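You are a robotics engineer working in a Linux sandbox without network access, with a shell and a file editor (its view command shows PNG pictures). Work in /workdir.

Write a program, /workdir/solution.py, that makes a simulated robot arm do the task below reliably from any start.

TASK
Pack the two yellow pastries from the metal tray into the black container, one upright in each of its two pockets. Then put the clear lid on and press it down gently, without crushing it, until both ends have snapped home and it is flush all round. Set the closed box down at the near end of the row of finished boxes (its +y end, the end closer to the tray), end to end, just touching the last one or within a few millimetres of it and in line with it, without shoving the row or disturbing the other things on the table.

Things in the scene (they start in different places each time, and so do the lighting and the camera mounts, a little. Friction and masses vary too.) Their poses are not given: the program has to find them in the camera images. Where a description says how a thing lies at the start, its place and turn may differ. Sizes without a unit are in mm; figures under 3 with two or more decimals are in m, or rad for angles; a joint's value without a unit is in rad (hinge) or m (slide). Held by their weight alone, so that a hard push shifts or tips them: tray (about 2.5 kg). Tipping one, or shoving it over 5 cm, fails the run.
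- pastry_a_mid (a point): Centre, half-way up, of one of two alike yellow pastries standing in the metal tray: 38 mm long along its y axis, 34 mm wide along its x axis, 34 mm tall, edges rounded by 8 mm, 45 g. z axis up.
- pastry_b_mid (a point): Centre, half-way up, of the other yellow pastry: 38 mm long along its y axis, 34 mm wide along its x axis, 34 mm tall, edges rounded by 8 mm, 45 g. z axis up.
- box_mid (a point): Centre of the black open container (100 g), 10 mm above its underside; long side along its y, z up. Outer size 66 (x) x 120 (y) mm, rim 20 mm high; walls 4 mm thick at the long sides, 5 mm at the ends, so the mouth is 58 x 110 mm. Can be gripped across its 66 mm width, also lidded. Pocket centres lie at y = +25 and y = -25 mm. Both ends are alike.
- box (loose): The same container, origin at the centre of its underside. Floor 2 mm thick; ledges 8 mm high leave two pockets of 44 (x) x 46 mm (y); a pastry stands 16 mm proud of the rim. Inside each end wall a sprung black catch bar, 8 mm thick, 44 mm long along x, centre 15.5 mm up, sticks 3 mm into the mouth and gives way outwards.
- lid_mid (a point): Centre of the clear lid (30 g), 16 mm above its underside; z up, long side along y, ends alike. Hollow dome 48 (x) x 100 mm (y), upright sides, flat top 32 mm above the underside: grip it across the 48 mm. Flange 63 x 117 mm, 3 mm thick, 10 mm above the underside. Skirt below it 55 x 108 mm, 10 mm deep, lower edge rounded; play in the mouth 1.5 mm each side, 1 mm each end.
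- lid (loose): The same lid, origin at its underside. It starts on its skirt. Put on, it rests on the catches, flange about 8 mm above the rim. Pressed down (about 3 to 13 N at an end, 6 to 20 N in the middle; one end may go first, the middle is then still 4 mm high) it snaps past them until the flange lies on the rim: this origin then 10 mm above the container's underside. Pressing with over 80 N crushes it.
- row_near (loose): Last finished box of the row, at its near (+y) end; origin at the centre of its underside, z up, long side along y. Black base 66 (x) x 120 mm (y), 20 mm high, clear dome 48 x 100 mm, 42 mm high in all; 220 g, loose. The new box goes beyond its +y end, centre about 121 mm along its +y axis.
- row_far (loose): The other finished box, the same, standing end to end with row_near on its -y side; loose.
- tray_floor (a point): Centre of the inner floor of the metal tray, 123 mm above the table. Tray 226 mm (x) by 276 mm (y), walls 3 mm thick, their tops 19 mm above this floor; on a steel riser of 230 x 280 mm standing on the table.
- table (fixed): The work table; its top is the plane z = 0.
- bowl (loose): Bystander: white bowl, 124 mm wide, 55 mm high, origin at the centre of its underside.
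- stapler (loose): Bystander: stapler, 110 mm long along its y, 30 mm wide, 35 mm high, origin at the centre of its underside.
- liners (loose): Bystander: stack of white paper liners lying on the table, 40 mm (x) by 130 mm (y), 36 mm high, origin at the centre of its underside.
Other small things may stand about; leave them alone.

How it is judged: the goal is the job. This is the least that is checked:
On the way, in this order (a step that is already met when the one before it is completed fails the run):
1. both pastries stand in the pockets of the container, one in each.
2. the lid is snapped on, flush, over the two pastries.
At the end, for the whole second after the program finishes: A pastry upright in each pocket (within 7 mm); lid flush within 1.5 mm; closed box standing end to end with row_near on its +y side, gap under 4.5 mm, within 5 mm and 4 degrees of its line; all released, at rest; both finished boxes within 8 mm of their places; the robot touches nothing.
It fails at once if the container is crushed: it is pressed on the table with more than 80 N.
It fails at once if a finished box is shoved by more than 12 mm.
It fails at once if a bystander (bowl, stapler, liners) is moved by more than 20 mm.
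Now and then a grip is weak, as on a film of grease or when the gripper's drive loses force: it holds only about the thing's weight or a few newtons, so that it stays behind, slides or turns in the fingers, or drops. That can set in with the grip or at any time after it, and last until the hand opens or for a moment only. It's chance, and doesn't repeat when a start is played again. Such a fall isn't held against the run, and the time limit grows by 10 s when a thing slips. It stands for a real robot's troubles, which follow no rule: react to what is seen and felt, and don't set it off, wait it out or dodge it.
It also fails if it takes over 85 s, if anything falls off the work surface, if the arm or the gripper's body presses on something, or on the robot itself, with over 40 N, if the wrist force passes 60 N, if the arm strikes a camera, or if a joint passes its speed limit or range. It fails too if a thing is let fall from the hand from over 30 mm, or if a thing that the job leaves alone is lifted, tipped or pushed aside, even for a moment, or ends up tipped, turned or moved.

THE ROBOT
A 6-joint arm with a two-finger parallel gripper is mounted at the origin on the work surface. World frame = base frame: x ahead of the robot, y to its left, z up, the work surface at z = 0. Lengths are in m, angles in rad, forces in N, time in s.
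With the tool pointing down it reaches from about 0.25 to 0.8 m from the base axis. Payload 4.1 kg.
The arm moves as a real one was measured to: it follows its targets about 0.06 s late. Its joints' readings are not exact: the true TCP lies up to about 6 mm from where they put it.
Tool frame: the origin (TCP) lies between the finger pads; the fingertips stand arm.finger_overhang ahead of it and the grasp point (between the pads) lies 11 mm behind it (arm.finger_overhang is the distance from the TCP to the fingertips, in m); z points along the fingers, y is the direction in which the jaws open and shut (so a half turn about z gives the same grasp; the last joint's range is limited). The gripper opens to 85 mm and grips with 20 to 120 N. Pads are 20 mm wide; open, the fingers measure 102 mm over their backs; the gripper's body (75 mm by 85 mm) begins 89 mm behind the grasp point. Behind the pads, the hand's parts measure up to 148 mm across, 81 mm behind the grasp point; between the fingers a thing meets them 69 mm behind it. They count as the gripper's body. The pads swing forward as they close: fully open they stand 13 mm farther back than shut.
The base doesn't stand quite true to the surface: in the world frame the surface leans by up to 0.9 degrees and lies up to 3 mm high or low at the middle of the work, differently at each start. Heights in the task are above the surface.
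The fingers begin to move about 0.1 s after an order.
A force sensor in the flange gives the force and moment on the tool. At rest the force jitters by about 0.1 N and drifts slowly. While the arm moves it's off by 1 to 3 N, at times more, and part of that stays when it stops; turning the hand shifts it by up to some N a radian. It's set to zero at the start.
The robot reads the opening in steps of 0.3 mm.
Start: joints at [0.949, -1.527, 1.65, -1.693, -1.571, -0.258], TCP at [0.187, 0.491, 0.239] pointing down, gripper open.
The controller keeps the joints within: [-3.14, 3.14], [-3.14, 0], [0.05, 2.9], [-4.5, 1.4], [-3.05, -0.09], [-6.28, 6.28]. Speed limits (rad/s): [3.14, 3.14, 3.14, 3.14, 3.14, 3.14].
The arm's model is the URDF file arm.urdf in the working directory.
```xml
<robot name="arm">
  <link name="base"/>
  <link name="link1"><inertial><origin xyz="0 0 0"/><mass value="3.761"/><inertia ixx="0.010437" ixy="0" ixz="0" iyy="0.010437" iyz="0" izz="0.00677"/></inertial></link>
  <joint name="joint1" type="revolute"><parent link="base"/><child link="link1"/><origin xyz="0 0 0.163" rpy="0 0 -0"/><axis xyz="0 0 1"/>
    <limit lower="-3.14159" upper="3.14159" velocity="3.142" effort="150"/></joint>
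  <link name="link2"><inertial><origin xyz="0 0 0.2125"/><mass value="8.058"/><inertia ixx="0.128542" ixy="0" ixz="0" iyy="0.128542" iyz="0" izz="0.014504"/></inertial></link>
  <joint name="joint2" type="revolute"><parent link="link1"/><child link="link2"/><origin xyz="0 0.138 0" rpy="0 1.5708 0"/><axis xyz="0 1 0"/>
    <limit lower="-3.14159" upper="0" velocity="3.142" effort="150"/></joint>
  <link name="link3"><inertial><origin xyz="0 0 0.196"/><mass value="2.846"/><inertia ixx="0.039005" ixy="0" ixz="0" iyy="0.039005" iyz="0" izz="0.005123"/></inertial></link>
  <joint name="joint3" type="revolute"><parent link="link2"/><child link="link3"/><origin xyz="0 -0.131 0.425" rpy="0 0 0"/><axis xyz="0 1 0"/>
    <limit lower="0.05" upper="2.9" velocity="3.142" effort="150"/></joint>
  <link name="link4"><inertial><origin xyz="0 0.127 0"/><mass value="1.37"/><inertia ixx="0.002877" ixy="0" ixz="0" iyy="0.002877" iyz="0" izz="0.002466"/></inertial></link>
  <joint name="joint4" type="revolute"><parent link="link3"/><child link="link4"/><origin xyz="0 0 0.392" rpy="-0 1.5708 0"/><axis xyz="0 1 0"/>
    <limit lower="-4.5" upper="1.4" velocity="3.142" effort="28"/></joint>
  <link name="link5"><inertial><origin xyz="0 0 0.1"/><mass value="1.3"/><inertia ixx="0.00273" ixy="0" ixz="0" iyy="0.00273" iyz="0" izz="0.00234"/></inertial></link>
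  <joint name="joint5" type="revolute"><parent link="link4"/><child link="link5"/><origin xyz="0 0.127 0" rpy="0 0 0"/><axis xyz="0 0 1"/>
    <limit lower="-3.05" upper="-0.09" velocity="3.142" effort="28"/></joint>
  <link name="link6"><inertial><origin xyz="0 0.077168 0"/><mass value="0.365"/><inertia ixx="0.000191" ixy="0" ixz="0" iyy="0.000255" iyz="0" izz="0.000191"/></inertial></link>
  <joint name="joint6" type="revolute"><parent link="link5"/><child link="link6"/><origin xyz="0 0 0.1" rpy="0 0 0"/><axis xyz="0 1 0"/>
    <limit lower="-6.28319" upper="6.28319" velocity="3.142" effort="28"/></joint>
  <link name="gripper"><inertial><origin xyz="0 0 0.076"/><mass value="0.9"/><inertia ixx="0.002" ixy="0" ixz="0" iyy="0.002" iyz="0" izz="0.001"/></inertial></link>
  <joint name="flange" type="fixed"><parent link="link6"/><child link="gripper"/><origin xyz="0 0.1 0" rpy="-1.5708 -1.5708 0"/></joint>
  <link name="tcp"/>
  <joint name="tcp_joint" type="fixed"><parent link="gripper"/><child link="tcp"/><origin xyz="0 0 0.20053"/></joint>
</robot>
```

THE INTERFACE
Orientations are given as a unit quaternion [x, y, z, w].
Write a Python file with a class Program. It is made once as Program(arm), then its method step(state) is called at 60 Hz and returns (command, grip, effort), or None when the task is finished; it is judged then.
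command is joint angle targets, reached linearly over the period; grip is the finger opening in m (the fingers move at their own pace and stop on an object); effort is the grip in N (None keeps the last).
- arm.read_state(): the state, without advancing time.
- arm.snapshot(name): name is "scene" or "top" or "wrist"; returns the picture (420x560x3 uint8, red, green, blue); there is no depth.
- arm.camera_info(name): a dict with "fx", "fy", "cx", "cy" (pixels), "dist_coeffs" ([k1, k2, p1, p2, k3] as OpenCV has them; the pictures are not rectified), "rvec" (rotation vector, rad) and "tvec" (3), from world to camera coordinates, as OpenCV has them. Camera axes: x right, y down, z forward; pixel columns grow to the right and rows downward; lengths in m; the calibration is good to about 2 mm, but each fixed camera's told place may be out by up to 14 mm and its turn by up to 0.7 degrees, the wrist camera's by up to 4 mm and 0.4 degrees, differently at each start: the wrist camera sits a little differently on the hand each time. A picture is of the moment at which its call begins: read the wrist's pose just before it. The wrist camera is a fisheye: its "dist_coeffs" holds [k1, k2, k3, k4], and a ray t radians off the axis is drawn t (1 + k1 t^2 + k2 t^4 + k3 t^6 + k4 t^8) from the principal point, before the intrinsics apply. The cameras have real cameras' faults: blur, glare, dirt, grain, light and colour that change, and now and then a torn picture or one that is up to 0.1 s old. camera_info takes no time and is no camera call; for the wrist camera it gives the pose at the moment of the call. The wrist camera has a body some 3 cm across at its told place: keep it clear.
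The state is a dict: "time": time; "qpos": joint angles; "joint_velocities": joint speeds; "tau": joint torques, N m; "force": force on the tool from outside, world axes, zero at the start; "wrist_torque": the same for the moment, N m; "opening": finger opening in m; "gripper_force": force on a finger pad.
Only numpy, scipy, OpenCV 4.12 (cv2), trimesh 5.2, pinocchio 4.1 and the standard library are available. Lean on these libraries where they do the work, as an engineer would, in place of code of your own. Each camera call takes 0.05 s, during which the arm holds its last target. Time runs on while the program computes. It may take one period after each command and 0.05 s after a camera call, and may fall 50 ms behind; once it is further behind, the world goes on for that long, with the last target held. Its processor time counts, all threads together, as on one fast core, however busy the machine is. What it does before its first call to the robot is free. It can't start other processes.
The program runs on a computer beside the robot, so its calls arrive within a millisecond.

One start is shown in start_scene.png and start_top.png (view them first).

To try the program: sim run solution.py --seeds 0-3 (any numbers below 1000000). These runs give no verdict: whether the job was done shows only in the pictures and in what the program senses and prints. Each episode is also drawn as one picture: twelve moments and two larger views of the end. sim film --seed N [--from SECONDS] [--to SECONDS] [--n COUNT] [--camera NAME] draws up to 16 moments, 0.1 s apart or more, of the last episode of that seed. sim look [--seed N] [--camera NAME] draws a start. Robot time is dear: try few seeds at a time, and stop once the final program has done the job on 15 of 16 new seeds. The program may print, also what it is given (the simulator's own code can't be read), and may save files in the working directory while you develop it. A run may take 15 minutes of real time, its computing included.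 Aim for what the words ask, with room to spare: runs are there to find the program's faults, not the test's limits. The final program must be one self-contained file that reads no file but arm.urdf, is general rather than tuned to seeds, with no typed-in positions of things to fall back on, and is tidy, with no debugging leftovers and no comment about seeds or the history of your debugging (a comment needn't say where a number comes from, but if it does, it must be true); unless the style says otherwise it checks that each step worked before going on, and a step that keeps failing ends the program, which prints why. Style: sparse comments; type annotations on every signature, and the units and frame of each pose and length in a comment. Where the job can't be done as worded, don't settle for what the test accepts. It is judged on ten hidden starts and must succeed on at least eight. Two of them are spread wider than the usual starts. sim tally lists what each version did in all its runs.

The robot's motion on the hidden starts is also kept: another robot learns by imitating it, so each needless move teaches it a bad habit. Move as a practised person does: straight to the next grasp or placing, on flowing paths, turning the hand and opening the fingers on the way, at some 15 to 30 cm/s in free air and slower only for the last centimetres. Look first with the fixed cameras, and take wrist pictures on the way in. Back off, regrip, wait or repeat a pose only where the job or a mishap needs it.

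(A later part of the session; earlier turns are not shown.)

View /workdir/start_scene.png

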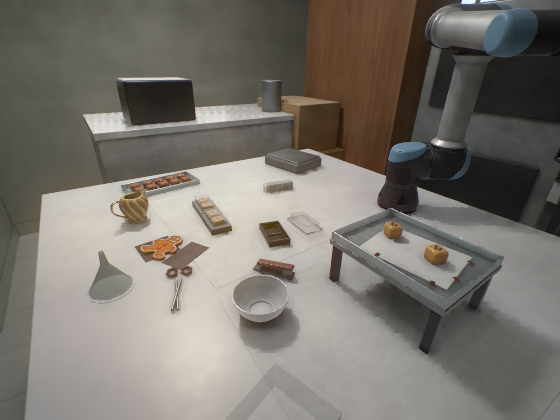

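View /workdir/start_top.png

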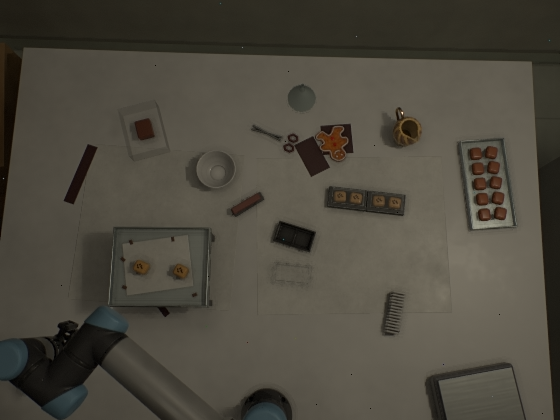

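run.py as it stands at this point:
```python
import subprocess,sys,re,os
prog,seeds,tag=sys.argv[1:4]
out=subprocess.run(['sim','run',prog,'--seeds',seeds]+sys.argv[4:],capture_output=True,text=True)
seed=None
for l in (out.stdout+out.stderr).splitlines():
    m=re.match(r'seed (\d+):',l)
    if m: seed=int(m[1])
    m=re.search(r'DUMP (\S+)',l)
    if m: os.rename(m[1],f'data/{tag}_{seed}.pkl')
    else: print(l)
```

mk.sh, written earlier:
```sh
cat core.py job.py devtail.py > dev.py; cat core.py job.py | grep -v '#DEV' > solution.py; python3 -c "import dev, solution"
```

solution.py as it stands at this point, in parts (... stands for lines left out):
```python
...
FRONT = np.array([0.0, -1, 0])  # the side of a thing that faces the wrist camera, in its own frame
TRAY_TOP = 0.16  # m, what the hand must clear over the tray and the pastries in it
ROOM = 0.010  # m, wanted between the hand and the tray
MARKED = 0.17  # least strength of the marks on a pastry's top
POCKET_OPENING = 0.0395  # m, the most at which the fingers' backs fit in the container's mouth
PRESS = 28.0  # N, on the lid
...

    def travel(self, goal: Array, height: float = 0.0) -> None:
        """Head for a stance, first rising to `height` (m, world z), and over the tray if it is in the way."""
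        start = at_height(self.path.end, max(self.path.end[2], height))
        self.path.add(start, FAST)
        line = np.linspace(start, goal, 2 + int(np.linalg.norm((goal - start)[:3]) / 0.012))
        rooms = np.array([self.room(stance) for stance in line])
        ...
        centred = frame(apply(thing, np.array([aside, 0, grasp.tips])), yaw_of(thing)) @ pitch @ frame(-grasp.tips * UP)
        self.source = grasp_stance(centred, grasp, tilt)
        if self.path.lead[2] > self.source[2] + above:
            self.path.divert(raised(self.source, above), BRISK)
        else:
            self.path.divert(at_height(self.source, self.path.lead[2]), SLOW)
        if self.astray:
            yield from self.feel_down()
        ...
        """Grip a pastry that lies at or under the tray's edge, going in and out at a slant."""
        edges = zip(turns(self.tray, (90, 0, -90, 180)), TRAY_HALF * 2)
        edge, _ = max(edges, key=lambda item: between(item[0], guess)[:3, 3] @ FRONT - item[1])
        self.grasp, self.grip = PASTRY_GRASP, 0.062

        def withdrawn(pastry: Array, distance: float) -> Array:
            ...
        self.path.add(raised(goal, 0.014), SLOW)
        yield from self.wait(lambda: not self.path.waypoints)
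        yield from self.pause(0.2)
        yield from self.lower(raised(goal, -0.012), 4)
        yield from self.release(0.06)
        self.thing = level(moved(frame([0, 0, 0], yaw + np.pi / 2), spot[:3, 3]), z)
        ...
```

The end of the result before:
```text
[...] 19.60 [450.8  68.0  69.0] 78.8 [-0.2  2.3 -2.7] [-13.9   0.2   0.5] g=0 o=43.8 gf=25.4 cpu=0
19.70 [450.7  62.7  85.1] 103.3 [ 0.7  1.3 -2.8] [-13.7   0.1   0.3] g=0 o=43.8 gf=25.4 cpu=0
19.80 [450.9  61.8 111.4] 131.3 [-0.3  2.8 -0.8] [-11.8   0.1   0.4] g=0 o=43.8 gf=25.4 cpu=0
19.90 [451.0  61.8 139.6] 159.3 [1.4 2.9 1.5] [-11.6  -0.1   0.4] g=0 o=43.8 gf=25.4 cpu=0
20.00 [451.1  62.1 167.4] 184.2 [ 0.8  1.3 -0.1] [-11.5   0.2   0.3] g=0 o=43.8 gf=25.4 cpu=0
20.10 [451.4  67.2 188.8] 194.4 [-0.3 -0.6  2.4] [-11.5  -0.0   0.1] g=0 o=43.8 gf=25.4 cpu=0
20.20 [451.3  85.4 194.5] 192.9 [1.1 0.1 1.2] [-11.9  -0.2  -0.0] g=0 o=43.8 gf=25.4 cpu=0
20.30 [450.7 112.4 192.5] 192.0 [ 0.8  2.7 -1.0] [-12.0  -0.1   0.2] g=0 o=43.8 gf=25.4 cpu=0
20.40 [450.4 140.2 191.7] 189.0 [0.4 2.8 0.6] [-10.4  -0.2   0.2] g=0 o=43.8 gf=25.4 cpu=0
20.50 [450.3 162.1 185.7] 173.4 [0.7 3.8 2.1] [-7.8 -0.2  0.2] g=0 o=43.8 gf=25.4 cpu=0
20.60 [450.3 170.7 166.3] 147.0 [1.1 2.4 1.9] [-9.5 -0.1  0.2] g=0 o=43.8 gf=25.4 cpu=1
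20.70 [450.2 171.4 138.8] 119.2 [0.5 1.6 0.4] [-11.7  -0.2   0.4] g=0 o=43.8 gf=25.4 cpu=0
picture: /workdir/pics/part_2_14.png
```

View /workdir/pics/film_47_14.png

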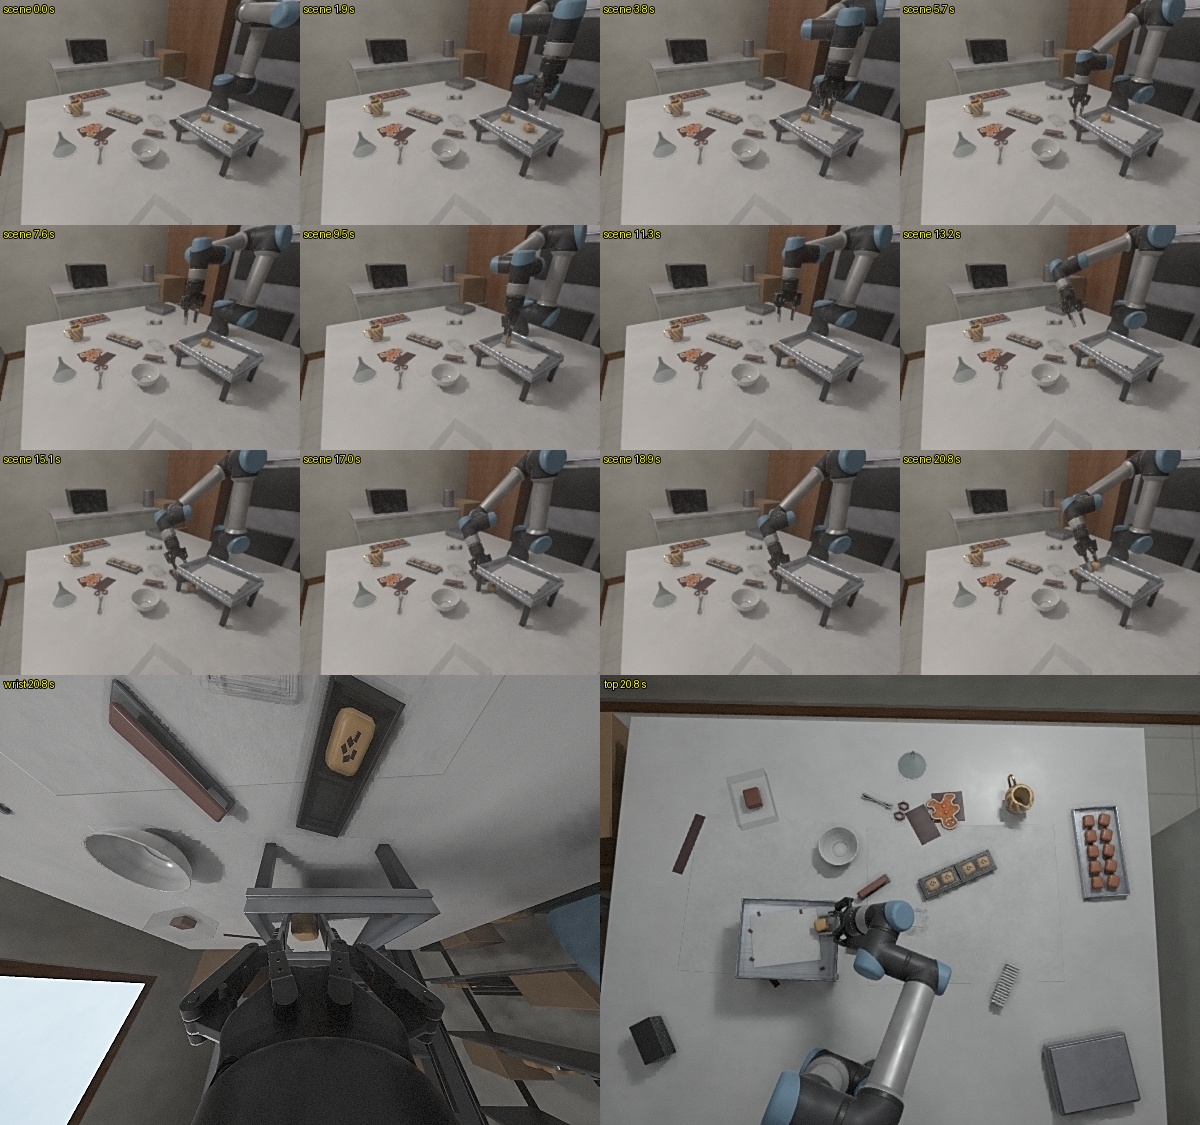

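```bash
cd /workdir && cat > ed7.py <<'EOF'
j=open('job.py').read()
def R(s,a,b):
    assert s.count(a)==1,(s.count(a),a)
    return s.replace(a,b)
j=R(j,"self.grasp, self.grip = PASTRY_GRASP, 0.062","self.grasp, self.grip = replace(PASTRY_GRASP, opening=0.062, slack=0.015), 0.062")
j=R(j,'''        finally:
            self.path.divert(''','''        except Mishap:
            yield from self.release(self.grasp.opening)
            raise
        finally:
            self.path.divert(''')
j=R(j,'''        start = at_height(self.path.end, max(self.path.end[2], height))
''','''        if goal[2] < TRAY_FLOOR and outside(self.tray, TRAY_HALF, goal[:3]) == 0:
            raise Failure("the tray is in the way")
        start = at_height(self.path.end, max(self.path.end[2], height))
''')
open('job.py','w').write(j)
EOF
python3 ed7.py; sh mk.sh; python3 run.py dev.py 14 x | grep -v -e 'lid?' -e pads -e spots -e rows -e boxes | tail -n +14
```

```text
    8.38 take tilt=0.0 aside=0.0 room=0.000
    9.27 grip 32.5 26.3
    10.05 TEST DROP at [422.8 102.4 191.8]
    While packing a pastry: it slipped in the fingers.
    11.62 fallen? [(0.1, array([451. , 156.7,  14.5])), (0.0, array([427. ,  -8.3,  14.5])), (0.0, array([439. ,  57.7,  14.5]))]
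    15.40 the pastry [450.1 174.3  11.4] 27.2 q=0.42 [-0.9 17.6 -0.1] [ 0.   0.  27.2]
    18.10 lower None 0.4
    18.37 grip 44.1 24.3
    22.88 lower 0.0 2.0
    25.10 the pastry [410.4 258.7 134.1] 26.7 q=0.55 [-0.  -1.2 -5.9] [ 0.   0.  26.7]
    25.82 side 0.05 [410.8 259.1 134.1] 26.8 q=0.00
    27.20 side 0.06 [412.9 259.3 134.1] 117.4 q=0.00
    29.45 side 0.17 [408.8 256.5 134.1] -63.4 q=0.00
    30.83 side 0.03 [409.4 260.1 134.1] -152.5 q=0.00
    30.83 tumbled False False
    32.63 take tilt=0.0 aside=0.0 room=0.000
    33.62 grip 32.5 26.7
    37.73 lower 0.0 13.7
    41.23 the pastry [403.1 252.2 136.9] 32.1 q=0.51 [-10.3  -2.7  -3.1] [ 0.  -0.  -0.2]
    41.83 side 0.47 [402.9 252.7 136.9] 32.5 q=0.00
    41.83 tumbled True True
    42.03 take tilt=0.0 aside=0.0 room=0.000
    43.02 grip 32.5 26.7
    47.03 lower 0.2 14.3
    50.52 the pastry [406.8 256.6 134.2] -58.4 q=0.61 [-4.9 -0.9 -5.8] [  0.    0.  -90.8]
    50.52 take tilt=0.0 aside=0.0 room=0.000
    52.27 grip 32.5 26.8
    53.92 held [423.6  69.9  75.3] -14.1 q=0.39 [-0.   0.  -2.8] [0. 0. 0.]
    54.00 the container [417.4  45.   -4.3] -14.3 q=0.55 [-0.  -0.7  1.2] [ 0.  -0.  -0.2]
    55.17 lower 0.0 6.3
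    55.92 the container [417.3  44.8  -5.6] -14.2 q=0.51 [-0.1 -0.2 -0.5] [0.  0.  0.1]
    55.92 packed 0.52 [424.7  66.7  13.4] -15.3 q=0.40 [ 1.9 -2.   0. ] [ 0.  -0.  -1.1]
    57.08 the lid [493.4 -72.   -4.4] -5.3 q=0.45 [ 0.5 -0.2  0.9] [0. 0. 0.]
    57.08 take tilt=0.0 aside=0.0 room=0.155
    57.95 grip 45.5 40.4
    59.17 hold [417.4  45.3  43.1] -14.1 q=0.74 [ 0.   0.4 -1.4] [ 0.  -0.   0.1]
    60.45 lower 7.8 11.9
    60.80 the lid [418.1  44.6  -4.6] -14.2 q=0.47 [ 0.9  0.  -0.3] [-0.3  0.  -0. ]
    60.80 take tilt=0.0 aside=0.0 room=0.039
    61.50 grip 62.9 49.0
    62.80 hold [552.2 -45.1  39.5] 25.0 q=0.65 [-0.   0.3 -0.3] [ 0. -0.  0.]
    62.93 the row [ 609.9 -170.3   -2.8] 25.3 q=0.60 [-0.8 -1.5  2.6] [0.  0.  0.3]
    63.97 lower 0.0 8.2
    65.05 the row [ 610.  -170.4   -3.1] 25.4 q=0.66 [ 0.  -0.1 -0.3] [0.  0.  0.1]
    65.07 the box [558.5 -60.9  -4. ] 25.3 q=0.56 [ 0.5  1.  -1. ] [ 0.  -0.  -0.2]
seed 14 drawn, picture: /workdir/pics/film_48_14.png
1 run
```

```bash
cd /workdir && sed -i 's/^MARKED = 0.17/MARKED = 0.13/; s/yield from self.lower(raised(goal, -0.012), 4)/yield from self.lower(raised(goal, -0.016), 4)/' job.py && sh mk.sh && awk 'length>120{print FILENAME":"FNR": "length}' solution.py; python3 - <<'EOF'
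import ast,re,collections
s=open('/workdir/solution.py').read();t=ast.parse(s)
for n in ast.walk(t):
    if isinstance(n,ast.FunctionDef):
        a=n.args
        if n.returns is None or any(x.annotation is None and x.arg!='self' for x in a.args+a.kwonlyargs+([a.vararg] if a.vararg else [])): print('unannotated',n.name)
c=collections.Counter(re.findall(r'[A-Za-z_]\w*',s))
names={n.name for n in ast.walk(t) if isinstance(n,(ast.FunctionDef,ast.ClassDef))}|{n.id for n in ast.walk(t) if isinstance(n,ast.Name) and isinstance(n.ctx,ast.Store)}|{n.attr for n in ast.walk(t) if isinstance(n,ast.Attribute) and isinstance(n.ctx,ast.Store)}|{a.asname or a.name for n in ast.walk(t) if isinstance(n,(ast.Import,ast.ImportFrom)) for a in n.names}
print([n for n in names if c[n]<2], len(s.splitlines()))
EOF
grep -v '#DEV' job.py | head -c 29000
```

```bash
cd /workdir && grep -v '#DEV' job.py | tail -c +29001
```

```text
solution.py:1114: 121
['annotations', 'Program'] 1407

UP = np.array([0.0, 0, 1])
FRONT = np.array([0.0, -1, 0])  # the side of a thing that faces the wrist camera, in its own frame
TRAY_TOP = 0.16  # m, what the hand must clear over the tray and the pastries in it
ROOM = 0.010  # m, wanted between the hand and the tray
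MARKED = 0.13  # least strength of the marks on a pastry's top
POCKET_OPENING = 0.0395  # m, the most at which the fingers' backs fit in the container's mouth
PRESS = 28.0  # N, on the lid
ATTEMPTS = 6


class Program:
    def __init__(self, arm: Any) -> None:
        self.arm = arm
        self.kinematics = Kinematics()
        self.state = arm.read_state()
        self.joints = np.array(self.state["qpos"])
        start = self.kinematics.forward(self.joints)
        self.path = Path(np.array([*start[:3, 3], yaw_of(start), 0]))
        self.grip, self.effort = 0.085, 30.0  # m, N
        self.forces: deque[Array] = deque(maxlen=9)  # N, world
        self.touching = False  # contact is expected
        self.chores: deque[Steps] = deque()  # picture searches that run while the hand moves
        self.mount = np.eye(4)  # correction of the wrist camera's told pose, tool frame
        self.drift = np.zeros(3)  # m, world: from where the top camera puts a thing to where it is

        # World poses. The tray's is on the table; `row` is the nearer finished box as the top camera sees it.
        self.tray = self.box = self.row = np.eye(4)
        self.pastries: list[Array] = []  # still waiting in the tray
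        self.box_heights: list[float] = []  # m, world z of the table under the container, as measured
        self.box_in_doubt = False  # the lid may have shifted the container
        self.free_space = np.ones((1, 1))  # m to the nearest thing, over the workspace
        self.knocks: list[Array] = []  # tool poses at which the fingers came down on something
        self.lid_sightings: list[list[tuple[float, Array]]] = []  # per picture: (strength, pose)
        self.lid_home: Array | None = None  # where the lid was first picked up
        self.empty = [-POCKET_Y, POCKET_Y]  # m, container's y

        # The thing being worked on.
        self.thing = np.eye(4)  # where it was last known to be
        self.astray = False  # it has to be looked for
        self.held: Array | None = None  # its pose in the tool frame, while it is in the hand
        self.grasp = PASTRY_GRASP
        self.source = self.path.stance  # where it was gripped
        self.steps = self.job()

    def step(self, state: dict[str, Any]) -> tuple[Array, float, float] | None:
        self.state = state
        self.forces.append(np.array(state["force"]))
        mishap = self.watch()
        try:
            self.steps.throw(mishap) if mishap else next(self.steps)
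        except StopIteration:
            return None
        except Failure as failure:
            print(f"Stopped: {failure}.")
            return None
        turn = self.kinematics.inverse(tool_pose(self.path.advance()), self.joints) - self.joints
        self.joints = self.joints + turn / max(np.abs(turn).max() / (JOINT_RATE * PERIOD), 1)
        return self.joints, self.grip, self.effort

    def job(self) -> Steps:
        yield from self.persist("finding the things", self.survey)
        while self.empty:
            self.thing, self.astray = self.pastries.pop(0), False
            yield from self.persist("packing a pastry", self.pack)
        yield from self.persist("looking for the lid", lambda: self.wait(lambda: not self.chores))
        self.thing, self.astray = self.likeliest_lid(), False
        yield from self.persist("putting the lid on", self.cover)
        self.thing, self.astray = self.box, False
        yield from self.persist("adding the box to the row", self.stow)

    def persist(self, name: str, attempt: Callable[[], Steps]) -> Steps:
        trouble = None
        for _ in range(ATTEMPTS):
            try:
                if trouble:
                    yield from self.back_off()
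                return (yield from attempt())
            except Mishap as mishap:
                trouble, self.astray = mishap, True
                print(f"While {name}: {mishap}.")
        raise Failure(f"{name} keeps failing: {trouble}")

    # ------------------------------------------------------------ sensing

    @property
    def tool(self) -> Array:
        return self.kinematics.forward(self.state["qpos"])

    @property
    def table(self) -> float:
        """World z (m) of the table under the container."""
        return float(np.median(self.box_heights or [0.0]))

    @property
    def row_outline(self) -> tuple[Array, tuple[float, float]]:
        """World pose of the row's middle, and its half sizes (m)."""
        return moved(self.row, self.drift) @ frame([0, -ROW_PITCH / 2, 0]), (BOX_HALF[0], ROW_PITCH)

    def watch(self) -> Mishap | None:
        """Stop the hand if its load has slipped or it has knocked against something."""
        if self.held is not None and self.state["opening"] < self.grasp.width - 0.007:
            self.thing, self.held = self.tool @ self.held, None
            self.path.stop_sinking()
            return Mishap("it slipped in the fingers")
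        jump = self.forces[-1] - self.forces[0]
        if not self.touching and (jump[2] > 10 or np.hypot(*jump[:2]) > 18):
            self.path.halt(stance_of(self.tool))
            self.settle_forces()
            return Mishap("the hand knocked against something")
        return None

    def wait(self, done: Callable[[], bool], touching: bool = False) -> Steps:
        """Let the hand move on and the chores run until `done`."""
        self.touching = touching
        while not done():
            if self.chores and next(self.chores[0], True):
                self.chores.popleft()
            yield
        self.touching = False

    def settle_forces(self) -> None:
        """Take the present force as no knock."""
        self.forces.extend([self.forces[-1]] * self.forces.maxlen)

    def pause(self, seconds: float, touching: bool = False) -> Steps:
        until = self.state["time"] + seconds
        yield from self.wait(lambda: self.state["time"] >= until, touching)

    def look(self) -> View:
        state = self.arm.read_state()
        view = View(self.arm.camera_info("wrist"), self.arm.snapshot("wrist"))
        view.tool = self.kinematics.forward(state["qpos"])
        view.pose = view.tool @ self.mount @ between(view.tool, view.pose)
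        view.hide_hand(state["opening"])
        return view

    def look_from(self, stance: Array) -> Steps:
        self.travel(stance)
        yield from self.wait(lambda: self.path.still)
        yield from self.pause(0.15)
        return self.look()

    def measure(self, view: View, model: Model, guesses: list[Array], *spans: Sequence[float],
                least: float, name: str) -> Steps:
        pose, quality = yield from best_fit(view, model, guesses, *spans)
        if quality < least:
            raise Mishap(f"cannot make out {name}")
        return pose

    # ------------------------------------------------------------ moving

    def room(self, stance: Array) -> float:
        """Level distance (m) from the tray to those parts of the hand and its load that are below its top."""
        points = HAND_POINTS
        if self.held is not None:
            points = np.vstack([points, ring(*self.grasp.half, 0.022)])
        points = apply(tool_pose(stance), points)
        return float(outside(self.tray, TRAY_HALF, points[points[:, 2] < TRAY_TOP]).min(initial=1.0))

    def roomy_tilt(self, grasp: Grasp, *places: Array) -> float:
        """The least tilt (rad) that keeps the hand off the tray with the thing at each of these poses."""
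        return max((0.0, -0.1, 0.1, -0.2, 0.2), key=lambda tilt: min(
            ROOM, *(self.room(grasp_stance(place, grasp, tilt)) for place in places)) - 0.015 * abs(tilt))

    def travel(self, goal: Array, height: float = 0.0) -> None:
        """Head for a stance, first rising to `height` (m, world z), and over the tray if it is in the way."""
        if goal[2] < TRAY_FLOOR and outside(self.tray, TRAY_HALF, goal[:3]) == 0:
            raise Failure("the tray is in the way")
        start = at_height(self.path.end, max(self.path.end[2], height))
        self.path.add(start, FAST)
        line = np.linspace(start, goal, 2 + int(np.linalg.norm((goal - start)[:3]) / 0.012))
        rooms = np.array([self.room(stance) for stance in line])
        blocked = np.flatnonzero(rooms <= max(min(0.02, rooms[0] / 2, rooms[-1] / 2), 0))
        if len(blocked):
            for k in (max(blocked[0] - 2, 0), min(blocked[-1] + 2, len(line) - 1)):
                self.path.add(at_height(line[k], max(line[k][2], TRAY_TOP + 0.032)), FAST)
        self.path.add(goal, FAST)

    def come_in(self, goal: Array, stop: float, height: float = 0.0) -> Steps:
        """Come down towards a point `stop` (m) above a stance, and take a wrist picture on the way."""
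        self.travel(raised(goal, stop + 0.032), height)
        self.path.add(raised(goal, stop), SLOW)
        yield from self.wait(lambda: len(self.path.waypoints) <= 1)
        yield from self.pause(0.42)
        return self.look()

    def lower(self, goal: Array, force: float, speed: float = CREEP) -> Steps:
        """Finish the path and creep on to a stance, until the hand is pushed up by `force` (N).

        Returns how far (m) it sank after the first light touch, or None if it met no such force.
        """
        zero = np.median(self.forces, axis=0)[2]
        self.path.add(goal, speed)
        yield from self.wait(lambda: self.path.still or self.state["force"][2] - zero > 2.5, touching=True)
        touch = self.tool[2, 3]
        yield from self.wait(lambda: self.path.still or self.state["force"][2] - zero > force, touching=True)
        give = None if self.path.still else touch - self.tool[2, 3]
        self.path.halt(self.path.stance)
        self.settle_forces()
        return give

    def take(self, thing: Array, grasp: Grasp, tilt: float, above: float) -> Steps:
        """Line up `above` (m) over a thing, sink and grip it; off its middle if the tray is in the way."""
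        self.thing, self.grasp = thing, grasp
        aside = max((0.0, 0.005, -0.005, 0.01, -0.01), key=lambda x: min(
            ROOM, self.room(grasp_stance(thing @ frame([x, 0, 0]), grasp, tilt))) - 0.3 * abs(x))
        aside = float(np.clip(aside, (grasp.width - 0.078) / 2, (0.078 - grasp.width) / 2))
        self.grip = min(grasp.opening + 2 * abs(aside), 0.085)
        # The jaws centre the thing and square its sides to them, but leave its pitch as it is.
        pitch = nudge([0, 0, 0, np.arcsin(thing[2, 1]), 0, 0])
        centred = frame(apply(thing, np.array([aside, 0, grasp.tips])), yaw_of(thing)) @ pitch @ frame(-grasp.tips * UP)
        self.source = grasp_stance(centred, grasp, tilt)
        if self.path.lead[2] > self.source[2] + above:
            self.path.divert(raised(self.source, above), BRISK)
        else:
            self.path.divert(at_height(self.source, self.path.lead[2]), SLOW)
        if self.astray:
            yield from self.feel_down()
        else:
            self.path.add(self.source, 1.5 * SLOW)
            yield from self.wait(lambda: not self.path.waypoints)
            yield from self.pause(0.13)
        yield from self.close()
        self.held, self.astray = between(tool_pose(self.source), centred), False

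    def feel_down(self) -> Steps:
        """Sink slowly to the grasp, among things that may be in the way."""
        yield from self.wait(lambda: not self.path.waypoints)
        yield from self.pause(0.25)
        if (yield from self.lower(self.source, 5, 1.6 * CREEP)) is None:
            return
        if self.tool[2, 3] > self.source[2] + 0.008:
            self.knocks.append(self.tool)
            raise Mishap("the fingers came down on something")
        self.source = at_height(self.source, self.tool[2, 3] + 0.004)
        self.path.add(self.source, SLOW)
        yield from self.wait(lambda: self.path.still, touching=True)

    def close(self) -> Steps:
        grasp, zero, until = self.grasp, self.forces[-1], self.state["time"] + 0.9

        def caught() -> bool:
            return np.linalg.norm(np.array(self.forces)[-3:] - zero, axis=1).min() > 22

        self.grip, self.effort = 0.0, grasp.effort
        yield from self.wait(lambda: self.state["gripper_force"] > 0.7 * grasp.effort or caught()
                             or self.state["time"] > until, touching=True)
        if caught():
            self.grip = grasp.opening
            raise Mishap("the fingers caught on something")
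        yield from self.pause(0.03, touching=True)
        self.settle_forces()
        width = self.state["opening"]
        if not -0.006 < width - grasp.width < grasp.slack:
            raise Mishap(f"the fingers closed to {width * 1000:.0f} mm")
        if self.state["gripper_force"] < 0.5 * grasp.effort:
            raise Mishap("the grip is weak")

    def carrying_to(self, place: Array) -> Array:
        """The stance that puts the held thing at a pose."""
        return stance_of(place @ np.linalg.inv(self.held))

    def release(self, opening: float) -> Steps:
        if self.held is not None:
            self.thing, self.held = self.tool @ self.held, None
        free = min(self.state["opening"] + 0.002, opening - 0.001)
        self.grip = opening
        until = self.state["time"] + 0.6
        yield from self.wait(lambda: self.state["opening"] > free or self.state["time"] > until, touching=True)
        self.settle_forces()

    def back_off(self) -> Steps:
        """After a mishap: put down anything half held, open the fingers if so, and get clear."""
        if self.held is None and self.grip == 0:
            yield from self.pause(0.25, touching=True)
            caught = self.state["opening"] > 0.02 and self.state["gripper_force"] > 1
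            if caught and np.linalg.norm((self.path.end - self.source)[:3]) > 0.003:
                if np.hypot(*(self.path.end - self.source)[:2]) > 0.01:
                    self.travel(raised(self.source, 0.08), self.source[2] + 0.08)
                self.path.add(raised(self.source, 0.035), BRISK)
                yield from self.wait(lambda: self.path.still)
                yield from self.lower(raised(self.source, -0.005), 4)
                self.thing = moved(self.thing, [*(self.source[:2] - self.thing[:2, 3]), 0])
            yield from self.release(max(self.state["opening"] + 0.006, self.grasp.width + 0.006))
        self.path.add(raised(self.path.end, 0.03), BRISK)
        yield from self.wait(lambda: not self.path.waypoints, touching=True)

    # ------------------------------------------------------------ first look

    def survey(self) -> Steps:
        top = View(self.arm.camera_info("top"), np.mean([self.arm.snapshot("top") for _ in range(2)], axis=0))
        scene = View(self.arm.camera_info("scene"), self.arm.snapshot("scene"))
        self.mount = np.eye(4)
        wrist = self.look()
        sight, wrist.clear = wrist.clear, np.ones_like(wrist.clear)
        pads, quality = fit(wrist, pads_model, wrist.tool, [0.007, 0.007, 0.007, 0, 0, 0.008])
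        if quality < 0.3:
            raise Mishap("cannot make out the finger pads")
        self.mount = between(pads, wrist.tool)
        wrist.pose, wrist.clear = wrist.tool @ np.linalg.solve(pads, wrist.pose), sight

        # Only spots at the tray's height are put in the same place by two cameras.
        z = TRAY_FLOOR + PASTRY_HALF[2]
        others = [spot for view in (wrist, scene) for spot in yellow_spots(view, WORKSPACE, z, 5)]
        spots = sorted(((value + sum(v for v, other in others if apart(pose, other) < 0.05), pose)
                        for value, pose in yellow_spots(top, WORKSPACE, z + 0.01, 4)
                        if np.hypot(*pose[:2, 3]) < REACH), key=lambda spot: -spot[0])[:2]
        if len(spots) < 2 or spots[1][0] < 0.15:
            raise Mishap("cannot see two pastries in the tray")
        rough = sorted((level(pose, z) for _, pose in spots), key=lambda pose: apart(pose, wrist.tool))
        shifts = [other[:3, 3] - pose[:3, 3] for pose in rough for value, other in others[:5]
                  if value > 0.05 and apart(pose, other) < 0.045]
        self.drift = np.mean(shifts, axis=0) if shifts else np.zeros(3)
        self.pastries = [moved(pose, self.drift) for pose in rough]
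        self.grip = PASTRY_GRASP.opening
        self.path.add(raised(grasp_stance(self.pastries[0], PASTRY_GRASP), 0.065), FAST)

        area = Area(tuple(np.mean([pose[:2, 3] for pose in rough], axis=0)), (0.22, 0.24))
        trays = yield from search(area, [log_grey(top, area, TRAY_RIM)], tray_score, 2)
        middle = frame([*area.centre, 0])
        self.tray = moved(next((pose for _, pose in trays if apart(pose, middle) < 0.07), middle), self.drift)
        self.chores.append(self.find_the_rest(top, scene))

    def find_the_rest(self, top: View, scene: View) -> Steps:
        rows = yield from search(WORKSPACE, [WORKSPACE.picture(top, top.yellow, 0.035)], row_score)
        if rows[0][0] < 0.02:
            raise Failure("cannot see the row of finished boxes")
        ends = [pose @ frame([0, ROW_PITCH / 2, 0]) for pose in turns(rows[0][1], (0, 180))]
        self.row = min(ends, key=lambda pose: apart(pose, self.tray))
        boxes = yield from search(WORKSPACE, [log_grey(top, WORKSPACE, 0.015)], box_score, 2)
        boxes = [(value * np.clip((REACH - np.hypot(*pose[:2, 3])) / 0.1, 0.1, 1), pose) for value, pose in boxes
                 if outside(rows[0][1], (BOX_HALF[0], ROW_PITCH), pose[:3, 3]) > 0.02]
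        value, box = max(boxes, key=lambda item: item[0], default=(0.0, None))
        if value < 0.1:
            raise Failure("cannot see the container")
        self.box = moved(box, self.drift)
        self.free_space = free_space(top)
        self.chores.extend([self.spot_lid(top, self.drift.copy(), 1.0), self.spot_lid(scene, np.zeros(3), 0.7)])

    def spot_lid(self, view: View, shift: Array, trust: float) -> Steps:
        """Note where a picture may show the lid; `shift` (m, world) corrects the camera's told place."""
        wrist = view.lens is cv2.fisheye
        if wrist:
            view.hide(apply(self.tray, pieces(ring(*TRAY_HALF, TRAY_RIM), 0.04)[:, 0]))
        area = Area((WORKSPACE.centre[0], self.box[1, 3]), (0.28, 0.42))
        sightings = []
        for value, pose in (yield from search(area, lid_maps(view, area), lid_score, 2)):
            pose = moved(pose, shift)
            taken = (self.tray, TRAY_HALF), (self.box, BOX_HALF), self.row_outline
            if (value < 0.005 or np.hypot(*pose[:2, 3]) > REACH - 0.05
                    or any(outside(*place, pose[:3, 3]) < 0.025 for place in taken)):
                continue
            if wrist:
                pose, quality = fit(view, lid_model, level(pose, self.table), [0.008, 0.008, 0, 0, 0, 0.1])
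                value *= np.interp(quality, (0.25, 0.4), (0.5, 1.5))
                yield
            sightings.append((trust * max(value - 0.005, 0), pose))
        self.lid_sightings.append(sightings)

    def likeliest_lid(self) -> Array:
        def support(sighting: tuple[float, Array]) -> float:
            return 0.1 * sighting[0] + sum(
                max((value for value, pose in picture if apart(pose, sighting[1]) < 0.04), default=0.0)
                for picture in self.lid_sightings)

        sightings = [sighting for picture in self.lid_sightings for sighting in picture]
        if not sightings:
            raise Failure("cannot see the lid")
        return level(max(sightings, key=support)[1], self.table)

    # ------------------------------------------------------------ pastries

    def pocket(self, y: float) -> Array:
        """Pose of a pastry standing in the pocket at the container's y (m)."""
        return self.box @ frame([0, y, BOX_FLOOR + PASTRY_HALF[2]])

    def pack(self) -> Steps:
        if self.held is None and self.astray:
            if (yield from self.rescue_pastry()):
                return
        elif self.held is None:
            yield from self.fetch_pastry()
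        yield from self.place_pastry()

    def measure_pastry(self, view: View, guess: Array) -> Steps:
        pose, quality = yield from fit_pastry(view, guess, 0.014)
        if quality < 0.25:
            raise Mishap("cannot make out the pastry")
        return pose

    def fetch_pastry(self) -> Steps:
        guess = self.thing
        view = yield from self.come_in(grasp_stance(guess, PASTRY_GRASP), 0.033)
        pastry = yield from self.measure_pastry(view, guess)
        if self.pastries:
            shift = pastry[:3, 3] - guess[:3, 3]
            self.pastries[0] = moved(self.pastries[0], shift)
            shift[2] = 0
            self.drift, self.tray, self.box = self.drift + shift, moved(self.tray, shift), moved(self.box, shift)
            self.chores.append(self.preview_pastry(view))
        else:
            self.chores.append(self.spot_lid(view, np.zeros(3), 1.0))
        yield from self.take(pastry, PASTRY_GRASP, self.roomy_tilt(PASTRY_GRASP, self.pocket(self.empty[0])), 0.024)

    def preview_pastry(self, view: View) -> Steps:
        """Measure the waiting pastry, so that the hand can turn to it on the way."""
        pose, quality = yield from fit_pastry(view, self.pastries[0], 0.008)
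        if quality > 0.3 and abs(yaw_of(pose)) < 0.9:
            self.pastries[0] = view.slide(pose, self.pastries[0][2, 3])

    def measure_box(self, view: View, reach: float) -> Steps:
        """Update the container's pose, believed right within `reach` (m)."""
        box = yield from self.measure(
            view, box_model, [self.box], [reach, reach, 0, 0, 0, 8 * reach], [0.004, 0.004, 0.012, 0, 0, 0.03],
            least=0.28, name="the container")
        if not self.box_heights:
            self.drift[:2] += box[:2, 3] - self.box[:2, 3]
        self.box_heights.append(box[2, 3])
        self.box = level(box, self.table)

    def place_pastry(self) -> Steps:
        y = self.empty[0]
        view = yield from self.come_in(self.carrying_to(self.pocket(y)), 0.045, self.source[2] + 0.05)
        seen, quality = fit(view, pastry_model, view.tool @ self.held, [0, 0, 0.014, 0, 0, 0])
        if quality > 0.2 and seen[2, 3] < (view.tool @ self.held)[2, 3] - 0.002:
            self.held = between(view.tool, seen)
        view.hide(apply(seen, 1.1 * PASTRY_SURFACE))
        yield from self.measure_box(view, 0.022)
        if self.pastries:
            self.chores.append(self.spot_lid(view, np.zeros(3), 1.0))
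        goal = self.carrying_to(self.pocket(y))
        self.path.divert(raised(goal, 0.024), BRISK)
        self.path.add(raised(goal, 0.006), SLOW)
        yield from self.lower(raised(goal, -0.008), 4)
        if self.tool[2, 3] > goal[2] + 0.011:
            raise Mishap("the pastry did not go into its pocket")
        yield from self.release(POCKET_OPENING)

        self.path.add(raised(goal, 0.075), BRISK)
        yield from self.wait(lambda: self.path.stance[2] > goal[2] + 0.016)
        self.grip = PASTRY_GRASP.opening if self.pastries else LID_GRASP.opening
        yield from self.wait(lambda: self.path.stance[2] > goal[2] + 0.042)
        view = self.look()
        yield from self.measure_box(view, 0.007)
        if not self.is_packed(view, y):
            raise Mishap("the pastry does not stand in its pocket")
        self.empty.remove(y)

    def is_packed(self, view: View, y: float) -> bool:
        pocket = moved(self.pocket(y), [0, 0, self.box_heights[-1] - self.table])
        # Against the black container a pastry looks a little larger, as if nearer.
        guesses = turns(view.slide(pocket, pocket[2, 3] + 0.008), (0, 90))
        pastry, quality = max((fit(view, pastry_model, guess, [0.008, 0.008, 0.004, 0, 0, 0.3]) for guess in guesses),
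                              key=lambda item: item[1])
        pastry = view.slide(pastry, pocket[2, 3])
        centred = np.abs(between(pocket, pastry)[:2, 3]).max() < 0.0062
        return bool(quality > 0.2 and centred and marks(view, pastry, UP) > MARKED)

    def other_pastries(self) -> list[Array]:
        return self.pastries + [self.pocket(y) for y in (-POCKET_Y, POCKET_Y) if y not in self.empty]

    def find_pastry(self) -> Steps:
        """Look for a pastry that has fallen; returns its rough pose."""
        near = self.thing
        self.grip = 0.07
        for x, y in ((0, 0), (0, 0.12), (0, -0.14), (0.1, 0), (-0.1, 0)):
            place = moved(near, [x, y, 0])[:3, 3]
            z = 0.22 if outside(self.tray, TRAY_HALF, place) < 0.12 else 0.14
            view = yield from self.look_from(np.array([*place[:2], z, self.path.end[3], 0]))
            for other in self.other_pastries():
                view.hide(apply(other, 1.1 * PASTRY_SURFACE))
            area = Area(tuple(place[:2]), (0.24, 0.24))
            spots = [spot for spot in yellow_spots(view, area, TRAY_FLOOR + PASTRY_HALF[2], 3)
                     if outside(self.tray, TRAY_HALF, spot[1][:3, 3]) == 0]
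            row = moved(self.row, self.drift)
            view.hide(apply(self.tray, pieces(ring(*TRAY_HALF, TRAY_RIM), 0.04)[:, 0]))
            view.hide(apply(row, cuboid((-0.03, 0.03), (-0.18, -0.06, 0.06), (0.02, 0.04))))
            spots += [spot for spot in yellow_spots(view, area, self.table + 0.02, 3)
                      if np.hypot(*spot[1][:2, 3]) < REACH - 0.03]
            value, spot = max(spots, key=lambda item: item[0], default=(0.0, near))
            if value > 0.035:
                return spot
        raise Mishap("cannot find the fallen pastry")

    def finger_room(self, pastry: Array) -> float:
        """Least distance (m) from the hand, about to grip a pastry, to the things that stand about."""
        stance = grasp_stance(pastry, PASTRY_GRASP)
        tool = tool_pose(stance)
        if any(apart(knock, tool) < 0.015 and abs(knock[:3, 1] @ tool[:3, 1]) > 0.7 for knock in self.knocks):
            return -0.05
        fingers = apply(tool, cuboid((-0.01, 0, 0.01), (-0.035, 0.035), (0.0,)))
        rooms = [outside(other, PASTRY_HALF[:2], fingers).min() for other in self.other_pastries()]
        if pastry[2, 3] > TRAY_FLOOR:
            rooms.append((np.subtract(TRAY_HALF, 0.005) - np.abs(apply(np.linalg.inv(self.tray), fingers)[:, :2])).min())
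        elif outside(self.box, BOX_HALF, pastry[:3, 3]) > 0.005:
            pixels = ((fingers[None, :, :2] - self.drift[:2] - WORKSPACE.corner) / CELL).astype(np.float32)
            free = cv2.remap(self.free_space, pixels, None, cv2.INTER_LINEAR, borderMode=cv2.BORDER_REPLICATE)
            rooms += [free.min(), outside(self.box, BOX_HALF, fingers).min(), self.room(stance)]
        return float(min(rooms, default=1.0))

    def rescue_pastry(self) -> Steps:
        """Get a fallen pastry upright into the hand; returns True if it turns out to be in a pocket."""
        self.thing = yield from self.find_pastry()
        for _ in range(ATTEMPTS):
            in_tray = self.thing[2, 3] > TRAY_FLOOR
            in_box = not in_tray and outside(self.box, BOX_HALF, self.thing[:3, 3]) < 0.005
            guess = self.thing if in_tray else level(self.thing, self.table + (0.026 if in_box else PASTRY_HALF[2]))
            if not in_tray and not in_box and outside(self.tray, TRAY_HALF, guess[:3, 3]) < 0.07:
                yield from self.reach_under(guess)
                yield from self.set_in_tray(False)
                continue
            guess = min(turns(guess, (0, 90, -90, 180)), key=lambda side: abs(yaw_of(side)))
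            view = yield from self.look_from(raised(grasp_stance(guess, PASTRY_GRASP), 0.065))
            if apart(guess, self.box) < 0.1 and not in_tray:
                yield from self.measure_box(view, 0.015 if self.box_heights else 0.022)
                for y in self.empty:
                    if self.is_packed(view, y):
                        self.empty.remove(y)
                        return True
            pastry = yield from self.measure_pastry(view, guess)
            pastry = self.thing = view.slide(pastry, guess[2, 3]) if in_box else pastry
            sides = sorted(turns(pastry, (0, 90, -90, 180)), key=lambda side: abs(yaw_of(side)))
            handiest = max(sides[:3], key=lambda side: min(self.finger_room(side), 0.012)
                           - 0.001 * abs(yaw_of(side)) + 0.003 * abs(between(pastry, side)[0, 0]))
            grasp = replace(PASTRY_GRASP, opening=0.054, tips=0.0 if in_box else PASTRY_GRASP.tips)
            if marks(view, pastry, UP) > MARKED:
                yield from self.take(handiest, grasp, self.roomy_tilt(grasp, handiest) * (not in_tray), 0.035)
                return False

            # It has tumbled. Find the side that is its top, and roll that side up in the tray.
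            open_ground = in_tray or (not in_box and outside(self.t
```

```text
ray, TRAY_HALF, pastry[:3, 3]) > 0.13)
            top = next((side for side in sides if marks(view, side, FRONT) > MARKED), None)
            onward = -90 if yaw_of(sides[0]) > 0 else 90
            for side in turns(sides[0], (0, -onward, onward, 2 * onward)) if open_ground else []:
                if top is None:
                    view = yield from self.look_from(raised(grasp_stance(side @ frame([0, -0.04, 0]), grasp), 0.055))
                    side = fit(view, pastry_model, side, [0.004, 0.004, 0, 0, 0, 0.1])[0]
                    top = side if marks(view, side, FRONT) > MARKED else None
            roll = top is not None and self.finger_room(top) > 0.003
            side = top if roll else handiest
            self.travel(raised(grasp_stance(side, grasp), 0.05))
            yield from self.wait(lambda: not self.path.waypoints)
            yield from self.take(side, grasp, self.roomy_tilt(grasp, side) * (not in_tray), 0.035)
            yield from self.set_in_tray(roll or (top is None and open_ground))
        raise Mishap("the pastry will not stand upright")

    def reach_under(self, guess: Array) -> Steps:
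        """Grip a pastry that lies at or under the tray's edge, going in and out at a slant."""
        edges = zip(turns(self.tray, (90, 0, -90, 180)), TRAY_HALF * 2)
        edge, _ = max(edges, key=lambda item: between(item[0], guess)[:3, 3] @ FRONT - item[1])
        self.grasp, self.grip = replace(PASTRY_GRASP, opening=0.062, slack=0.015), 0.062

        def withdrawn(pastry: Array, distance: float) -> Array:
            goal = grasp_stance(frame(pastry[:3, 3], yaw_of(edge)), PASTRY_GRASP, -0.7)
            return stance_of(tool_pose(goal) @ frame([0, 0, -distance]))

        clear = withdrawn(guess, 0.07) + [*(0.045 * edge[:3, :3] @ FRONT), 0, 0]
        self.travel(at_height(clear, TRAY_TOP + 0.04))
        self.path.add(clear, BRISK)
        self.path.add(withdrawn(guess, 0.06), SLOW)
        try:
            yield from self.wait(lambda: self.path.still)
            yield from self.pause(0.15)
            view = self.look()
            pastry = self.thing = view.slide((yield from self.measure_pastry(view, guess)), guess[2, 3])
            self.source = withdrawn(pastry, -0.003)
            self.path.add(withdrawn(pastry, 0.045), SLOW)
            yield from self.feel_down()
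            yield from self.close()
            self.held, self.astray = between(tool_pose(self.source), pastry), False
        except Mishap:
            yield from self.release(self.grasp.opening)
            raise
        finally:
            self.path.divert(withdrawn(guess, 0.06), BRISK)
            self.path.add(clear, BRISK)
            self.path.add(at_height(clear, TRAY_TOP + 0.04), FAST)

    def set_in_tray(self, roll: bool) -> Steps:
        """Put the held pastry on a free part of the tray; to roll it, tip it past its balance first."""
        def crowding(spot: Array) -> float:
            behind = np.linspace(spot[:2, 3], 0.7 * spot[:2, 3], 8)  # where the tilted hand lies
            return max((-np.linalg.norm(behind - other[:2, 3], axis=1).min() for other in self.pastries), default=0)

        z = TRAY_FLOOR + PASTRY_HALF[2]
        spot = min((self.tray @ frame([0, y, z]) for y in (0, -0.06, 0.06)), key=crowding)
        yaw = np.arctan2(spot[1, 3], spot[0, 3]) if roll else self.path.end[3]
        goal = np.array([*spot[:2, 3], z + 0.003, yaw, np.radians(60) if roll else self.source[4]])
        self.travel(raised(goal, 0.05) * [1, 1, 1, 1, not roll], self.source[2] + 0.05)
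        self.path.add(raised(goal, 0.035), BRISK)
        self.path.add(raised(goal, 0.014), SLOW)
        yield from self.wait(lambda: not self.path.waypoints)
        yield from self.pause(0.2)
        yield from self.lower(raised(goal, -0.016), 4)
        yield from self.release(0.06)
        self.thing = level(moved(frame([0, 0, 0], yaw + np.pi / 2), spot[:3, 3]), z)
        self.path.add(raised(goal, 0.05), BRISK)

    # ------------------------------------------------------------ lid

    def relocate(self, model: Model, heights: list[float]) -> Steps:
        """Look for the lid or the closed box near where it was lost, at these heights (m, world z).

        Returns the picture, the pose and how well it shows.
        """
        near = level(self.thing, self.table)
        self.grip = 0.085
        view = yield from self.look_from(at_height(grasp_stance(near, LID_GRASP), self.table + 0.11))
        guesses = [level(pose, z) @ frame([x, y, 0]) for z in heights for pose in turns(near, (0, -18, 18))
                   for x in (0, -0.03, 0.03) for y in (0, -0.03, 0.03)]
        if model is lid_model:
            area = Area(tuple(near[:2, 3]), (0.2, 0.2))
            found = yield from search(area, lid_maps(view, area), lid_score)
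            guesses += [level(pose, self.table) for _, pose in found]
        fits = [(near, 0.0)]
        for guess in guesses:
            pose, quality = fit(view, model, guess, [0.016, 0.016, 0, 0, 0, 0.17])
            if outside(*self.row_outline, pose[:3, 3]) > 0.02:
                fits.append((pose, quality))
            yield
        likely = [pose for pose, _ in sorted(fits, key=lambda item: -item[1])[:4]]
        pose, quality = yield from best_fit(view, model, likely, [0.004, 0.004, 0.007, 0, 0, 0.05])
        return view, pose, quality

    def check_hold(self, view: View, model: Model, name: str) -> Steps:
        """Measure how the lid or the box sits in the fingers; only a clearly better fit proves a slide or swing."""
        expected = view.tool @ self.held
        span = [0.002, 0.002, 0.003, 0, 0, 0.015]
        pose, quality = yield from best_fit(view, model, [expected], span)
        slid = [expected @ frame([0, 0, z]) for z in (-0.005, -0.01)]
        slid += [expected @ frame([0, y, 0]) for y in (-0.008, -0.004, 0.004, 0.008)]
        other, better = yield from best_fit(view, model, slid, span)
        if better > quality + 0.06:
            pose, quality = other, better
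        if quality < 0.3:
            swung = [expected @ nudge([0, 0, 0, angle, 0, 0]) for angle in np.linspace(-0.36, 0.36, 7)]
            spans = [0.002, 0.01, 0.012, 0.07, 0, 0], [0.002, 0.002, 0.003, 0.04, 0, 0.015]
            other, better = yield from best_fit(view, model, swung, *spans)
            if better > 0.42:
                pose, quality = other, better
        if quality < 0.18:
            raise Mishap(f"cannot make out {name} in the hand")
        self.held = between(view.tool, pose)

    def cover(self) -> Steps:
        if self.held is None:
            if self.astray:
                lid = yield from self.rescue_lid()
                if lid is None:
                    return
            else:
                goal = grasp_stance(self.thing, LID_GRASP, self.roomy_tilt(LID_GRASP, self.thing, self.box))
                view = yield from self.come_in(goal, 0.038, self.table + 0.085)
                spans = [0.014, 0.014, 0, 0, 0, 0.1], [0.003, 0.003, 0.007, 0, 0, 0.03]
                lid = yield from self.measure(view, lid_model, [self.thing], *spans, least=0.3, name="the lid")
            yield from self.take(lid, LID_GRASP, self.roomy_tilt(LID_GRASP, lid, self.box), 0.022)
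            if self.lid_home is None:
                self.lid_home = lid

        seat = self.carrying_to(self.box @ frame([0, 0, LID_SEATED]))
        height = seat[2] + TALLEST_BYSTANDER - 0.003
        if self.box_in_doubt:
            aside = max((self.carrying_to(self.box @ frame([x, 0, 0.075])) for x in (0.07, -0.07)), key=self.room)
            self.path.add(at_height(self.path.end, max(self.path.end[2], height)), BRISK)
            yield from self.measure_box((yield from self.look_from(aside)), 0.012)
            seat = self.carrying_to(self.box @ frame([0, 0, LID_SEATED]))
        view = yield from self.come_in(seat, 0.02, height)
        self.box_in_doubt = True
        yield from self.check_hold(view, lid_model, "the lid")
        seat = self.carrying_to(self.box @ frame([0, 0, LID_SEATED]))
        self.path.divert(raised(seat, 0.019), SLOW)
        self.path.add(raised(seat, 0.014), SLOW)
        give = yield from self.lower(raised(seat, -0.013), PRESS)
        home = give is not None and (give > 0.0065 or self.tool[2, 3] < seat[2] + 0.003)
        self.path.add(raised(self.path.end, 0.002), CREEP)
        yield from self.release(BOX_GRASP.opening)
        yield from self.pause(0.12, touching=True)
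        if not home:
            raise Mishap("the lid did not snap home")
        yield from self.check_closed()

    def check_closed(self) -> Steps:
        spans = [0.003, 0.003, 0.007, 0, 0, 0.03], [0.001, 0.001, 0.003, 0.06, 0, 0.01]
        guess = self.box @ frame([0, 0, 0.001])
        closed = yield from self.measure(self.look(), closed_model, [guess], *spans, least=0.22, name="the lid")
        if closed[2, 3] > self.table + 0.0065 or lean(closed) > 0.055:
            raise Mishap("the lid is not flush")
        self.box = level(closed, self.table)

    def rescue_lid(self) -> Steps:
        """Get a lost lid to lie flat and return its pose, or None if it could be pressed home as it lay."""
        near_box = self.lid_home is not None and apart(self.thing, self.box) < 0.12
        view, lid, quality = yield from self.relocate(lid_model, [self.table] + [self.table + BOX_RIM] * near_box)
        if self.lid_home is None and quality < 0.3:
            self.lid_sightings = [[sighting for sighting in picture if apart(sighting[1], self.thing) > 0.05]
                                  for picture in self.lid_sightings]
            self.thing = self.likeliest_lid()
            raise Mishap("the lid is not where it seemed to be")
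        if quality < 0.22:
            raise Mishap("cannot find the lid")
        gap = outside(self.box, BOX_HALF, apply(lid, LID_LINES[:, 0])).min()
        self.box_in_doubt |= near_box and gap < 0.03
        if self.lid_home is None or (gap > 0 and quality > 0.3):
            return lid

        # It lies askew, where its faint lines say little about its height.
        box, quality = fit(view, box_model, self.box, [0.012, 0.012, 0, 0, 0, 0.12])
        self.box = box if quality > 0.28 else self.box
        dome = lid @ frame([0, 0, LID_HEIGHT])
        top = self.table + LID_HEIGHT + (0.012 if outside(self.box, BOX_HALF, dome[:3, 3]) else 0.022)
        if apart(view.slide(dome, top), self.box) < 0.01:
            top = yield from self.press_dome()
            if top < self.table + LID_SEATED + LID_HEIGHT + 0.003:
                return (yield from self.check_closed())
        rough = replace(LID_GRASP, opening=0.08, slack=0.016)
        lid = level(view.slide(dome, top), top - LID_HEIGHT)
        tilt = self.roomy_tilt(rough, lid, self.lid_home)
        yield from self.take(lid, rough, tilt, 0.025)
        goal = grasp_stance(self.lid_home, rough, tilt)
        self.travel(raised(goal, 0.065), goal[2] + 0.065)
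        self.path.add(raised(goal, 0.022), BRISK)
        yield from self.wait(lambda: self.path.still)
        yield from self.lower(raised(goal, -0.012), 3, 1.6 * CREEP)
        yield from self.release(rough.opening)
        self.path.add(raised(self.path.end, 0.03), BRISK)
        _, lid, quality = yield from self.relocate(lid_model, [self.table])
        if quality < 0.3:
            raise Mishap("the lid does not lie flat")
        return lid

    def press_dome(self) -> Steps:
        """Press on the middle of the lid with the fingertips; returns the height (m, world z) of its top."""
        tips = replace(LID_GRASP, width=0.024, tips=LID_SEATED + LID_HEIGHT)
        goal = grasp_stance(self.box, tips, self.roomy_tilt(tips, self.box))
        self.grip = tips.width
        self.path.add(raised(goal, 0.026), SLOW)
        yield from self.wait(lambda: self.path.still)
        yield from self.lower(raised(goal, -0.008), PRESS)
        top = self.table + tips.tips + self.tool[2, 3] - goal[2]
        self.path.add(raised(self.path.end, 0.008), SLOW)
        yield from self.pause(0.2, touching=True)
        self.grip = BOX_GRASP.opening
        yield from self.pause(0.5, touching=True)
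        self.settle_forces()
        return top

    # ------------------------------------------------------------ closed box

    def stow(self) -> Steps:
        if self.held is None:
            box = self.thing
            if self.astray:
                _, box, quality = yield from self.relocate(closed_model, [self.table])
                if quality < 0.25:
                    raise Mishap("cannot find the closed box")
            yield from self.take(box, BOX_GRASP, self.roomy_tilt(BOX_GRASP, box), 0.03)
        row = level(moved(self.row, self.drift), self.table)

        def slot(gap: float) -> Array:
            return self.carrying_to(row @ frame([0, 2 * BOX_HALF[1] + gap, 0]))

        view = yield from self.come_in(slot(0.016), 0.026, self.source[2] + TALLEST_BYSTANDER + 0.005)
        yield from self.check_hold(view, closed_model, "the box")
        view.hide(apply(view.tool @ self.held, BOX_CORNERS))
        spans = [0.018, 0.018, 0, 0, 0, 0.1], [0.004, 0.004, 0.012, 0, 0, 0.03]
        row = yield from self.measure(view, finished_model, [row], *spans, least=0.3, name="the row")
        self.row = moved(row, -self.drift)
        goal = slot(0.0012)
        self.path.divert(raised(slot(0.006), 0.022), 1.5 * SLOW)
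        self.path.add(raised(slot(0.002), 0.006), SLOW)
        self.path.add(raised(goal, 0.004), CREEP)
        yield from self.lower(raised(goal, -0.009), 4)
        if self.tool[2, 3] > goal[2] + 0.012:
            raise Mishap("the box came down on something")
        yield from self.release(0.075)

        self.path.add(raised(goal, 0.065), BRISK)
        yield from self.wait(lambda: self.path.still)
        yield from self.pause(0.05)
        view = self.look()
        span = [0.005, 0.005, 0.006, 0, 0, 0.05]
        row = yield from self.measure(view, finished_model, [row], span, least=0.3, name="the row")
        wanted = row @ frame([0, 2 * BOX_HALF[1], 0])
        box = self.thing = yield from self.measure(view, closed_model, [wanted], span, least=0.3, name="the box")
        off = between(wanted, box)
        if abs(off[0, 3]) > 0.0035 or off[1, 3] > 0.0035 or abs(yaw_of(off)) > np.radians(3):
            raise Mishap("the box is not in line with the row")
```

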